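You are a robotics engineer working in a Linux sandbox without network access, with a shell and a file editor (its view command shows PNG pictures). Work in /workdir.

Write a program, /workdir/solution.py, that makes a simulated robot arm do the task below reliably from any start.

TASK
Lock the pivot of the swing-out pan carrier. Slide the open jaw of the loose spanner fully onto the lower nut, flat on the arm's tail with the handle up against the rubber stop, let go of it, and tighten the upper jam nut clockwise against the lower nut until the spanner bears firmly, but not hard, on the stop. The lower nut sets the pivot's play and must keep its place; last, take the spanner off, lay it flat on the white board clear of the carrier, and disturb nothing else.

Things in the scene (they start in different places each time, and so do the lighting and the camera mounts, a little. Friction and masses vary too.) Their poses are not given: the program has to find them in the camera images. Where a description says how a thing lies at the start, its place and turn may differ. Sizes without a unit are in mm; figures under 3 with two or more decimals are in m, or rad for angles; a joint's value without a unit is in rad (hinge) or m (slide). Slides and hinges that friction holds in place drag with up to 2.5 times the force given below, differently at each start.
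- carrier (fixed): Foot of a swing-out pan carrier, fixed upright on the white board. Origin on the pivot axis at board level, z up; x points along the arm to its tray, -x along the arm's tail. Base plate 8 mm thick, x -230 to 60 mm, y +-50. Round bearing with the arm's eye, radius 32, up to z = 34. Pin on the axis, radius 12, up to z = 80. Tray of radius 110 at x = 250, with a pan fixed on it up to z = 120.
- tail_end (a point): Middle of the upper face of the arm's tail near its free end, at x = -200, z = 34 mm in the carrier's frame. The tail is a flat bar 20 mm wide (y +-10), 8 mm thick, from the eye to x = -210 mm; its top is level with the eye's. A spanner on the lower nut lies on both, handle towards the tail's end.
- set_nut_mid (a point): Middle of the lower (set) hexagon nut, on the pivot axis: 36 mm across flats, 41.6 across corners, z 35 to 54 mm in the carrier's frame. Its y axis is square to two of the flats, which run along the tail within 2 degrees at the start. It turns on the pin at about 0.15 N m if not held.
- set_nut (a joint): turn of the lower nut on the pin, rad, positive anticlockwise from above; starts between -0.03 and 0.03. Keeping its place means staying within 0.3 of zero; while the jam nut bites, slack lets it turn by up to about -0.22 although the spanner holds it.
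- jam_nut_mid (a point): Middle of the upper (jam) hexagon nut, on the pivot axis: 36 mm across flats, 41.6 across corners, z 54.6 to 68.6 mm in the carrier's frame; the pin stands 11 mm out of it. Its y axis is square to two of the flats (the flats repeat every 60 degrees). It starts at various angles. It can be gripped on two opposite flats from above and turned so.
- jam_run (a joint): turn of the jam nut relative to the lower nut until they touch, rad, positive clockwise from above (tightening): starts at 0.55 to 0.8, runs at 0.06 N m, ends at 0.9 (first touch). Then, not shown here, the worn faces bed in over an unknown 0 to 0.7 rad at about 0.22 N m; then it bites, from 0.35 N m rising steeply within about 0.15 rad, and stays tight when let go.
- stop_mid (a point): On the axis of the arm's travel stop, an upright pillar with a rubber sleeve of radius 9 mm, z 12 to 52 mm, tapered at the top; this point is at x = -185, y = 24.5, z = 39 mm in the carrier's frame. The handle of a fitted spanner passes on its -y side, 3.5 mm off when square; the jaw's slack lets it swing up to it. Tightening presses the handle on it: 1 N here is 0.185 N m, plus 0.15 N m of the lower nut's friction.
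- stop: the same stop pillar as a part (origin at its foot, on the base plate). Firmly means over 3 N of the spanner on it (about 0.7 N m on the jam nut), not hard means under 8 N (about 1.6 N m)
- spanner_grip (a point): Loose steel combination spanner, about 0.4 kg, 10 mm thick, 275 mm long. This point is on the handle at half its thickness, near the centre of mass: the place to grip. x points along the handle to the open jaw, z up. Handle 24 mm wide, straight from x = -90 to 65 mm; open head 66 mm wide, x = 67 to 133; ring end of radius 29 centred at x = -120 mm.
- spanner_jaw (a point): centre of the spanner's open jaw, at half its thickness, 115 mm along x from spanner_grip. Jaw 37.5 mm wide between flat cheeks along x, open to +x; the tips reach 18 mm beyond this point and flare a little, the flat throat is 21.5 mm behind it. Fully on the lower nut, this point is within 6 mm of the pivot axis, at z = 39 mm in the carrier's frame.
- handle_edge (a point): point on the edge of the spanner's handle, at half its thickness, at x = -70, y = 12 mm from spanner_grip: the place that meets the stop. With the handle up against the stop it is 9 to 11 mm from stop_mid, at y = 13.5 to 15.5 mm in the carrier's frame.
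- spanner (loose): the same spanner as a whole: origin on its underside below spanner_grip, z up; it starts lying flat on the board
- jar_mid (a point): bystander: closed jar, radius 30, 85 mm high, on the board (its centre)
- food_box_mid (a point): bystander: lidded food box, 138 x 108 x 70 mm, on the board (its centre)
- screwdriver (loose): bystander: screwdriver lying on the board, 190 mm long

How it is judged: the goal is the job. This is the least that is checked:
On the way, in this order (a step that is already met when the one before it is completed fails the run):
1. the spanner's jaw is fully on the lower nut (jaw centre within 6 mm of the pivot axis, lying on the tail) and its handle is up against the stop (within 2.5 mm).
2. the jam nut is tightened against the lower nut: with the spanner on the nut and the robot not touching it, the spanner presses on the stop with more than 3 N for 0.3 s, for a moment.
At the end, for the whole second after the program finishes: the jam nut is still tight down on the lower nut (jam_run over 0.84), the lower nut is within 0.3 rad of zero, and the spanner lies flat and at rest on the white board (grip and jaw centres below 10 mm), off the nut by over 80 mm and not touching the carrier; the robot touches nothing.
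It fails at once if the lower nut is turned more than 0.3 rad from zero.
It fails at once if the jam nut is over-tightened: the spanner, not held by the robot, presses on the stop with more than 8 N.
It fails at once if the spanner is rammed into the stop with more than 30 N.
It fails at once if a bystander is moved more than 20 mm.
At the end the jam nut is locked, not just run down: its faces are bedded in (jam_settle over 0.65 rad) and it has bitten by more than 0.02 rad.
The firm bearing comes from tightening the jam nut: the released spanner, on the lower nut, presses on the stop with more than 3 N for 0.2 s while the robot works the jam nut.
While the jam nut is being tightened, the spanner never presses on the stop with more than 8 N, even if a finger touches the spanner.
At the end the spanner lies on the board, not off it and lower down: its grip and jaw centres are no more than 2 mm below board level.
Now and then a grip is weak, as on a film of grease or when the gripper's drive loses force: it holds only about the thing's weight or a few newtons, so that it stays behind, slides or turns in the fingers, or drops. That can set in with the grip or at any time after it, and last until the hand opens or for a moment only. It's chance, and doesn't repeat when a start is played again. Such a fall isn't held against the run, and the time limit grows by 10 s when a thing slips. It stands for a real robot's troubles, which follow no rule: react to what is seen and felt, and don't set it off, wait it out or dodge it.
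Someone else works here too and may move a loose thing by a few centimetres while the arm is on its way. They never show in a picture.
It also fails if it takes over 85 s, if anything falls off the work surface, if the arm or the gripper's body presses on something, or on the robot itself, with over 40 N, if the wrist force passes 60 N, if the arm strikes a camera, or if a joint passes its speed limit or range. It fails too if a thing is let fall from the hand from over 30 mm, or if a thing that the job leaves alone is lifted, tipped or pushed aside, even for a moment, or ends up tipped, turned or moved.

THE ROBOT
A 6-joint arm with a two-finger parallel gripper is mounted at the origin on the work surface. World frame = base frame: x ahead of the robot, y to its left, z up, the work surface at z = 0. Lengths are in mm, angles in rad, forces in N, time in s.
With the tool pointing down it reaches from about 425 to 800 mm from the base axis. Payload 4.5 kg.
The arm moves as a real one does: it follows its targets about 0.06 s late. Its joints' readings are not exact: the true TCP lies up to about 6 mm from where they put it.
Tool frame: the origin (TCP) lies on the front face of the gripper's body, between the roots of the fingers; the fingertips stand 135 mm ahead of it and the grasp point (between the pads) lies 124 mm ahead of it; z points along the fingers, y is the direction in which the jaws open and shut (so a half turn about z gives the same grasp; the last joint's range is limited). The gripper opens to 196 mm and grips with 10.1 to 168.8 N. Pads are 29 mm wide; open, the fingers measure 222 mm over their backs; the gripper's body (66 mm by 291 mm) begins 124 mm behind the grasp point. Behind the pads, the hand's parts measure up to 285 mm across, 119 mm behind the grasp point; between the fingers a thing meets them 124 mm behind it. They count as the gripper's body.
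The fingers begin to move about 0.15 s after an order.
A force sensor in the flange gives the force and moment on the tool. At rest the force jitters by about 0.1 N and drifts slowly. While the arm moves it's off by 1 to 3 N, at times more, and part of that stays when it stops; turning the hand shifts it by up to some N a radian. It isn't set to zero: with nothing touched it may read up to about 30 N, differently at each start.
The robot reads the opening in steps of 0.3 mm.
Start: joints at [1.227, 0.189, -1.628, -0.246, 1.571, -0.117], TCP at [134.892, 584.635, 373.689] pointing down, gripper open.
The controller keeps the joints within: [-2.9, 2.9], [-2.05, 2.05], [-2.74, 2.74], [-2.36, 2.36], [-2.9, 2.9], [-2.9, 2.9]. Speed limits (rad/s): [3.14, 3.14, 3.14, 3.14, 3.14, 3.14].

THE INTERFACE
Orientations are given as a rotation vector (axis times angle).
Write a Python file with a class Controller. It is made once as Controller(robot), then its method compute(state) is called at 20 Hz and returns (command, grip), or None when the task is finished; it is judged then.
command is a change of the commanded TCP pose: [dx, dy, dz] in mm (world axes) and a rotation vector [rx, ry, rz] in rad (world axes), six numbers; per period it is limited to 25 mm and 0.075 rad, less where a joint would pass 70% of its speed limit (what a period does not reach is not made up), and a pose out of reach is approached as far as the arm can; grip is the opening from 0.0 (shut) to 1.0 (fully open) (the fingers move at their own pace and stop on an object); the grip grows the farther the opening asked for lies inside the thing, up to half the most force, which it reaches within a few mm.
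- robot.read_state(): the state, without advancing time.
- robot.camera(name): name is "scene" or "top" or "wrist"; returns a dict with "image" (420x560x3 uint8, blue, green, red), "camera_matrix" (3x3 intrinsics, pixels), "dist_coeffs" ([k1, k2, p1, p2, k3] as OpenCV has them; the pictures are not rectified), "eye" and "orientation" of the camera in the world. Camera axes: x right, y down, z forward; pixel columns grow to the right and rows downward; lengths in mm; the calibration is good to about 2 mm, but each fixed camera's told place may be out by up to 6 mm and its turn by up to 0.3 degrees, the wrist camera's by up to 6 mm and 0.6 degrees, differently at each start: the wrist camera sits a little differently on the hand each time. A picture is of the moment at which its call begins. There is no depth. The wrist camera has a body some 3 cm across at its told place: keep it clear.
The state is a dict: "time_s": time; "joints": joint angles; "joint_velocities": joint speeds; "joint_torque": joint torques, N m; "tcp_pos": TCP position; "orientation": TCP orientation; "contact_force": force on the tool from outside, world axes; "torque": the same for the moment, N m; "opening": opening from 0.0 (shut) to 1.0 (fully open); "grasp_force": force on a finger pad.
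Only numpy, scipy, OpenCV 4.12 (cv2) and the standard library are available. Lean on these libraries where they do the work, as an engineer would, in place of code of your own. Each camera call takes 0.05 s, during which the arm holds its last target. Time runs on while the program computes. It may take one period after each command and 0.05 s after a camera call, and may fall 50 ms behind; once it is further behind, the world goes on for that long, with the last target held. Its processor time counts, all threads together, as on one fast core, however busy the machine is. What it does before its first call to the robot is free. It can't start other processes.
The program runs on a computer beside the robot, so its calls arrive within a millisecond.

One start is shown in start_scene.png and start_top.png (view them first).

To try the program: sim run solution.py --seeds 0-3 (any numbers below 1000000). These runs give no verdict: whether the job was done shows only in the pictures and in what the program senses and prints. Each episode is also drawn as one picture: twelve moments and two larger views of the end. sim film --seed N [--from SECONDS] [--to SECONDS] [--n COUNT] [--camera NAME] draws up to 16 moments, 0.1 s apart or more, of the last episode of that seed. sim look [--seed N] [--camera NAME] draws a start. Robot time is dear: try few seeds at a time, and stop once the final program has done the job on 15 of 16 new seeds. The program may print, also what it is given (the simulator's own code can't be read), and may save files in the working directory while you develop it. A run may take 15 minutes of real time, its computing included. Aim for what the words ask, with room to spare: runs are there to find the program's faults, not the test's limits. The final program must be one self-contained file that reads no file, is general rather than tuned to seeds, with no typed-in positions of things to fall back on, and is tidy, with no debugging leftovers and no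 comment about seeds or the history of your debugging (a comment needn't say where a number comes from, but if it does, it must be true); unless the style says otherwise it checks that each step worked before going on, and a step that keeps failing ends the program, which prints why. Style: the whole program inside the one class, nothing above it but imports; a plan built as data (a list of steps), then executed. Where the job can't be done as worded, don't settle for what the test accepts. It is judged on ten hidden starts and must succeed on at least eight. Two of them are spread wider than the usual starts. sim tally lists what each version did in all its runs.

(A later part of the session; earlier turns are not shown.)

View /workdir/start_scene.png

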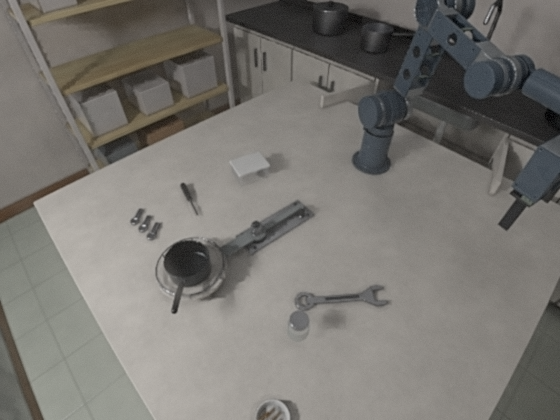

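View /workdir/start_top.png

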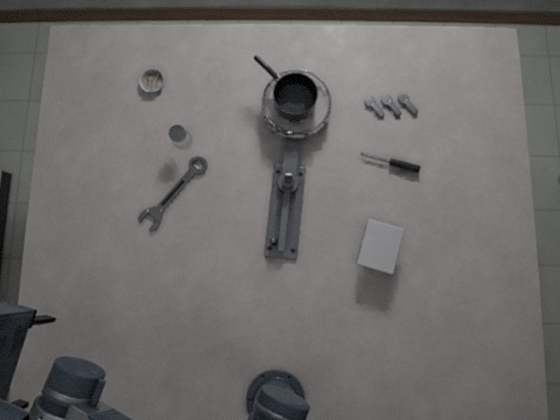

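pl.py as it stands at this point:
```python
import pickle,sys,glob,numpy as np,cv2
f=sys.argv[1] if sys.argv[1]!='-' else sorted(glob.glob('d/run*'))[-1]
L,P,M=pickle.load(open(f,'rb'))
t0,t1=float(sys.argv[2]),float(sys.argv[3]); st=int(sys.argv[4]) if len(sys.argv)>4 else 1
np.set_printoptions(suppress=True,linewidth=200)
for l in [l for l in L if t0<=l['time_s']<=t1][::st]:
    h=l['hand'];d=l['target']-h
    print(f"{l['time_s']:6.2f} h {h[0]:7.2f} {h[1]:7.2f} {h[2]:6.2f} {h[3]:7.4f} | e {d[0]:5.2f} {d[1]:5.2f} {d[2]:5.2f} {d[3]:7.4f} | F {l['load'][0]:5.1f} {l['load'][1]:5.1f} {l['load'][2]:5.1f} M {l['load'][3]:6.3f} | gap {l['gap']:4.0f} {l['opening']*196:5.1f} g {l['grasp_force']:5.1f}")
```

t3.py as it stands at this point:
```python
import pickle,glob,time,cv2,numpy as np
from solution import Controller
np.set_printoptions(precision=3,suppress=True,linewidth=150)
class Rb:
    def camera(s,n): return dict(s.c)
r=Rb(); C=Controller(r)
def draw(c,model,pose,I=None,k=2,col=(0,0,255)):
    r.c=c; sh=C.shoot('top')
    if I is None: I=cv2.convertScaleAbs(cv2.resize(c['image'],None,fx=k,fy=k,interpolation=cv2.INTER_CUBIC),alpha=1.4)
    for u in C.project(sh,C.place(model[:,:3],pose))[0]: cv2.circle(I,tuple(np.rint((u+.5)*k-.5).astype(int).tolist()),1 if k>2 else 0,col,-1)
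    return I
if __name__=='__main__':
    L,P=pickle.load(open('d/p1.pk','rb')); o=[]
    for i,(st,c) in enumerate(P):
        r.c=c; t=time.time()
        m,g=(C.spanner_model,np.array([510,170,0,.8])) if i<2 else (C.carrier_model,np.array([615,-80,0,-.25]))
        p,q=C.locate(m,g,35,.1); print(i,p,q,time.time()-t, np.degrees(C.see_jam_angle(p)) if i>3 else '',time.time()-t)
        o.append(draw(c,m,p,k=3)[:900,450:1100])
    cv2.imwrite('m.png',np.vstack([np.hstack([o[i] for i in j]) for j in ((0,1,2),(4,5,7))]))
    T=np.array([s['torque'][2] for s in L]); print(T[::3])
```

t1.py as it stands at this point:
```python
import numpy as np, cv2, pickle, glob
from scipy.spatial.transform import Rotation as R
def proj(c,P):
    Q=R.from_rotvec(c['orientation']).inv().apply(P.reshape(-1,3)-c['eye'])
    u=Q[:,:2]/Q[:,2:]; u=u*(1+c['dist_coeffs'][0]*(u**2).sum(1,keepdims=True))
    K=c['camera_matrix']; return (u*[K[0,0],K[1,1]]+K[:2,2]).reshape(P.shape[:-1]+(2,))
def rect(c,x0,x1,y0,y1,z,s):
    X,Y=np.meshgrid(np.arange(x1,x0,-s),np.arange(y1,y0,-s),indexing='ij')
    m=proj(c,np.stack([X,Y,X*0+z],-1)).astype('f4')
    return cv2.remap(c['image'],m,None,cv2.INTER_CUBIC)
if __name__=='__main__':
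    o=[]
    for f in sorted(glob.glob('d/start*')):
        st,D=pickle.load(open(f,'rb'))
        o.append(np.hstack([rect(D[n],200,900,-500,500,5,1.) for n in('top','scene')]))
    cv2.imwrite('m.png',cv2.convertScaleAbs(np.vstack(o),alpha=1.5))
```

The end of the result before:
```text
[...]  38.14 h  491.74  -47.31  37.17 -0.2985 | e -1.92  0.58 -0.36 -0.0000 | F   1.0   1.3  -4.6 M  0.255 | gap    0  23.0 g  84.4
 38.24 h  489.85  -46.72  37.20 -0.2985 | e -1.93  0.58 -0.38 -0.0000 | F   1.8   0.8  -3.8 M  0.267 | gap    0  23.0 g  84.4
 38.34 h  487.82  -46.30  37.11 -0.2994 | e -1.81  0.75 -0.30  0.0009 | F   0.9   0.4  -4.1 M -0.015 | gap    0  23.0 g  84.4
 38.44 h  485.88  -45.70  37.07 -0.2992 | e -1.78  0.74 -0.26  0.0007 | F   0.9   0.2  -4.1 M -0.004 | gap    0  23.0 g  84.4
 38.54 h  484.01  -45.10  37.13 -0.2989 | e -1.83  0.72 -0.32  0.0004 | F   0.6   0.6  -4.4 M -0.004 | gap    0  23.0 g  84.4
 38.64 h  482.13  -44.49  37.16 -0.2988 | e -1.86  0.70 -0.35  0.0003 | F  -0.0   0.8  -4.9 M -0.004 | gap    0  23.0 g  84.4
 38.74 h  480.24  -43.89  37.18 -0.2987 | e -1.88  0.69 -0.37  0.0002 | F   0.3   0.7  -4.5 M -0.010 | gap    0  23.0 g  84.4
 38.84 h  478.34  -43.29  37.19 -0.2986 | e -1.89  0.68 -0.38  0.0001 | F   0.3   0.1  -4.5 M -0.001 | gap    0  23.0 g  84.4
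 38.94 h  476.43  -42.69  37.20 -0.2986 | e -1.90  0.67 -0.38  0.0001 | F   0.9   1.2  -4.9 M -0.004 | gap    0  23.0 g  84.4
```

```bash
cd /workdir; python3 pl.py - 20 22.9 2; python3 pl.py - 42 43.6 2; cat > nut.py <<'E'
import sys
from t3 import *
from t1 import proj
def loc(c,p,z,s=1/7,h=32):
    X,Y=np.meshgrid(np.arange(-h,h,s),np.arange(h,-h,-s))
    W=C.place(np.dstack([X,Y,X*0+z]),p)
    return cv2.convertScaleAbs(cv2.remap(c['image'],proj(c,W).astype('f4'),None,cv2.INTER_CUBIC),alpha=1.8)
rows=[]
for f in sorted(glob.glob('d/run*'))[-int(sys.argv[1]):]:
    L,P,M=pickle.load(open(f,'rb'))
    ca=[p for p in P if p[0]=='ca'][1]; hx=[p for p in P if p[0]=='hex'][0]
    tt=[t for t,m in M if m.startswith('tighten the jam nut: done')]
    if not tt: continue
    bef=[p for p in P if p[0]=='sp' and p[1]<tt[0]][-1]
    aft=[p for p in P if p[0]=='sp' and p[1]>tt[0]]
    o=[loc(p[2],ca[3],54) for p in (ca,bef,aft[0],aft[1])]
    for k in range(6):
        a=hx[3][3]-ca[3][3]+k*np.pi/3; cv2.circle(o[0],(int(224+175*np.cos(a)),int(224-175*np.sin(a))),3,(0,0,255),-1)
    for I in o[2:]:
      for k in range(6):
        for a,col in ((0,(0,255,0)),(-.15,(0,255,255)),(-.3,(0,0,255))):
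            a+=k*np.pi/3; cv2.line(I,*[(int(224+r*7*np.cos(a)),int(224-r*7*np.sin(a))) for r in (22.5,25)],col,1)
    rows.append(np.hstack(o))
cv2.imwrite('m.png',np.vstack(rows))
E
python3 nut.py 1
```

View /workdir/m.png

```text
 20.04 h  505.70  -53.74  36.63 -0.2719 | e -0.48  0.13 -0.11  0.0000 | F  -3.1  -0.5   1.1 M -0.078 | gap    0  23.3 g  84.4
 20.14 h  505.56  -53.71  36.43 -0.2719 | e -0.33  0.10  0.08  0.0000 | F  -0.2  -0.7   0.2 M -0.075 | gap    0  23.3 g  84.4
 20.24 h  505.50  -53.69  36.42 -0.2719 | e -0.27  0.08  0.09  0.0000 | F   0.0  -0.4   0.4 M -0.078 | gap    0  23.3 g  84.4
 20.34 h  505.42  -53.67  36.49 -0.2719 | e -0.19  0.07  0.03  0.0000 | F   0.4  -0.6   0.2 M -0.069 | gap    0  23.3 g  84.4
 20.44 h  505.34  -53.65  36.62 -0.2719 | e -0.06  0.22 -0.11 -0.0016 | F   0.2   0.1  -0.1 M  0.003 | gap    0  23.3 g  84.4
 20.54 h  505.32  -53.64  36.74 -0.2726 | e  0.01  0.39 -0.22 -0.0024 | F   0.2   0.3   0.0 M  0.051 | gap    0  23.3 g  84.4
 20.64 h  505.34  -53.64  36.84 -0.2750 | e  0.03  0.56 -0.33 -0.0017 | F   0.6   0.0  -0.3 M  0.073 | gap    0  23.3 g  84.4
 20.74 h  505.37  -53.43  36.88 -0.2768 | e  0.05  0.53 -0.36 -0.0014 | F   0.1   0.4  -0.3 M  0.067 | gap    0  23.3 g  84.4
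 20.84 h  505.40  -53.13  36.88 -0.2784 | e  0.07  0.41 -0.36 -0.0015 | F   0.2   0.3   0.0 M  0.078 | gap    0  23.3 g  84.4
 20.94 h  505.43  -52.84  36.88 -0.2799 | e  0.09  0.29 -0.37 -0.0015 | F  -0.1   0.1  -0.3 M  0.090 | gap    0  23.3 g  84.4
 21.04 h  505.46  -52.58  36.88 -0.2814 | e  0.11  0.21 -0.36 -0.0016 | F  -0.2   0.2  -0.1 M  0.075 | gap    0  23.3 g  84.4
 21.14 h  505.48  -52.35  36.88 -0.2830 | e  0.14  0.16 -0.36 -0.0016 | F  -0.2   0.4   0.0 M  0.071 | gap    0  23.3 g  84.4
 21.24 h  505.51  -52.15  36.88 -0.2846 | e  0.17  0.13 -0.37 -0.0016 | F  -0.1   0.2   0.2 M  0.081 | gap    0  23.3 g  84.4
 21.34 h  505.53  -51.95  36.88 -0.2862 | e  0.20  0.11 -0.37 -0.0016 | F  -0.2   0.4   0.1 M  0.077 | gap    0  23.3 g  84.4
 21.44 h  505.55  -51.76  36.88 -0.2878 | e  0.24  0.10 -0.37 -0.0016 | F  -0.4   0.6   0.2 M  0.075 | gap    0  23.3 g  84.4
 21.54 h  505.57  -51.58  36.88 -0.2894 | e  0.26  0.09 -0.37 -0.0016 | F  -0.4   0.6  -0.3 M  0.077 | gap    0  23.3 g  84.4
 21.64 h  505.70  -51.45  36.98 -0.2909 | e  0.19  0.14 -0.47 -0.0017 | F  -0.7  -0.3  -0.7 M  0.152 | gap    0  23.3 g  84.4
 21.74 h  505.73  -51.39  37.00 -0.2922 | e -0.00 -0.01 -0.49  0.0005 | F  -1.2  -1.7  -0.8 M  0.216 | gap    0  23.3 g  84.4
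 21.84 h  505.73  -51.39  37.00 -0.2922 | e -0.00 -0.01 -0.49  0.0005 | F  -1.1  -1.3  -0.7 M  0.218 | gap    0  23.3 g  84.4
 21.94 h  505.73  -51.39  37.00 -0.2922 | e -0.00 -0.01 -0.99  0.0005 | F  -0.1   0.1   0.1 M -0.001 | gap    0  23.3 g  84.4
 22.04 h  505.81  -51.41  36.80 -0.2922 | e -0.08  0.01 -1.29  0.0005 | F  -0.1  -0.1   1.0 M -0.004 | gap    0  23.3 g  84.4
 22.14 h  506.07  -51.48  36.50 -0.2922 | e -0.34  0.07 -1.49  0.0005 | F  -0.9  -0.5   2.2 M -0.005 | gap    0  23.3 g  84.4
 22.24 h  506.08  -51.48  35.92 -0.2920 | e -0.35  0.08 -1.41  0.0003 | F  -1.0  -0.5   2.2 M -0.015 | gap    0  23.3 g  84.4
 22.34 h  506.04  -51.47  35.32 -0.2919 | e -0.32  0.07 -1.31  0.0002 | F   0.2  -0.3   1.9 M -0.023 | gap    0  23.3 g  84.4
 22.44 h  506.12  -51.50  35.23 -0.2918 | e -0.40  0.09  0.00  0.0002 | F  -5.5  -0.3  11.5 M -0.021 | gap    0  23.3 g  84.4
 22.54 h  505.86  -51.43  35.27 -0.2918 | e -0.13  0.02 -0.03  0.0002 | F   2.8  -0.1   3.1 M -0.021 | gap   50  23.3 g  84.4
 22.64 h  505.81  -51.42  35.26 -0.2918 | e -0.09  0.01 -0.03  0.0001 | F   2.7  -0.0   3.1 M -0.038 | gap   50  23.3 g  84.4
 22.74 h  505.75  -51.32  35.33 -0.2918 | e -0.03 -0.08 -0.10  0.0001 | F   1.3   1.8   4.6 M -0.142 | gap   50  36.8 g   0.0
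 22.84 h  505.63  -51.29  35.74 -0.2918 | e  0.10 -0.11  7.99  0.0001 | F   1.4   2.2   3.0 M -0.140 | gap   50  48.3 g   0.0
 42.04 h  613.01   92.70   7.58 -0.2500 | e  0.03 -0.05 -0.26 -0.0000 | F   0.7   0.1  -4.2 M -0.007 | gap    0  23.0 g  84.4
 42.14 h  613.02   92.70   7.58 -0.2500 | e  0.02 -0.04 -0.97 -0.0000 | F  -0.4  -0.0  -0.7 M -0.006 | gap    0  23.0 g  84.4
 42.24 h  613.25   92.70   7.45 -0.2500 | e -0.22 -0.05 -1.54 -0.0000 | F   0.2   0.2  -0.2 M -0.007 | gap    0  23.0 g  84.4
 42.34 h  613.22   92.69   6.67 -0.2500 | e -0.18 -0.04 -1.46  0.0000 | F  -0.2  -0.5  -0.1 M -0.007 | gap    0  23.0 g  84.4
 42.44 h  613.13   92.68   5.81 -0.2500 | e -0.09 -0.03 -1.29  0.0000 | F  -0.4  -0.2   0.2 M  0.001 | gap    0  23.0 g  84.4
 42.54 h  613.09   92.68   5.01 -0.2500 | e -0.06 -0.03 -1.20  0.0000 | F  -0.6  -0.1   0.2 M -0.006 | gap    0  23.0 g  84.4
 42.64 h  613.07   92.68   4.26 -0.2500 | e -0.04 -0.03 -1.15  0.0000 | F  -0.2  -0.1  -0.2 M  0.001 | gap    0  23.0 g  84.4
 42.74 h  613.06   92.68   3.53 -0.2500 | e -0.02 -0.03 -1.12  0.0000 | F   0.0  -0.0  -0.2 M -0.011 | gap    0  23.0 g  84.4
 42.84 h  613.05   92.68   2.82 -0.2500 | e -0.02 -0.03 -1.10  0.0000 | F  -0.1   0.5   0.3 M -0.009 | gap    0  23.0 g  84.4
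 42.94 h  613.05   92.67   2.11 -0.2500 | e -0.01 -0.01 -1.10  0.0000 | F  -0.5   0.2  -0.3 M -0.001 | gap    0  23.0 g  84.4
 43.04 h  613.25   92.66   1.94 -0.2500 | e -0.21 -0.01 -0.00  0.0000 | F  -1.0   0.1   2.3 M -0.001 | gap    0  23.0 g  84.4
 43.14 h  613.21   92.66   1.93 -0.2500 | e -0.17 -0.01  0.01  0.0000 | F   0.5   0.7   4.7 M -0.005 | gap   56  23.0 g  84.4
 43.24 h  613.12   92.66   1.93 -0.2500 | e -0.08 -0.01  0.00  0.0000 | F   0.3   0.5   4.6 M  0.005 | gap   56  23.0 g  84.4
 43.34 h  612.97   92.65   1.86 -0.2500 | e  0.07  0.00  0.08  0.0000 | F  -0.6   0.3   3.8 M -0.004 | gap   56  36.8 g   0.0
 43.44 h  612.97   92.65   2.00 -0.2500 | e  0.07  0.00  1.92  0.0000 | F  -0.4   0.4   3.8 M  0.000 | gap   56  52.8 g   0.0
 43.54 h  612.42   92.63   3.94 -0.2500 | e  0.62  0.02 14.89  0.0000 | F  -0.9   0.1  -0.0 M  0.012 | gap   56  55.7 g   0.0
```

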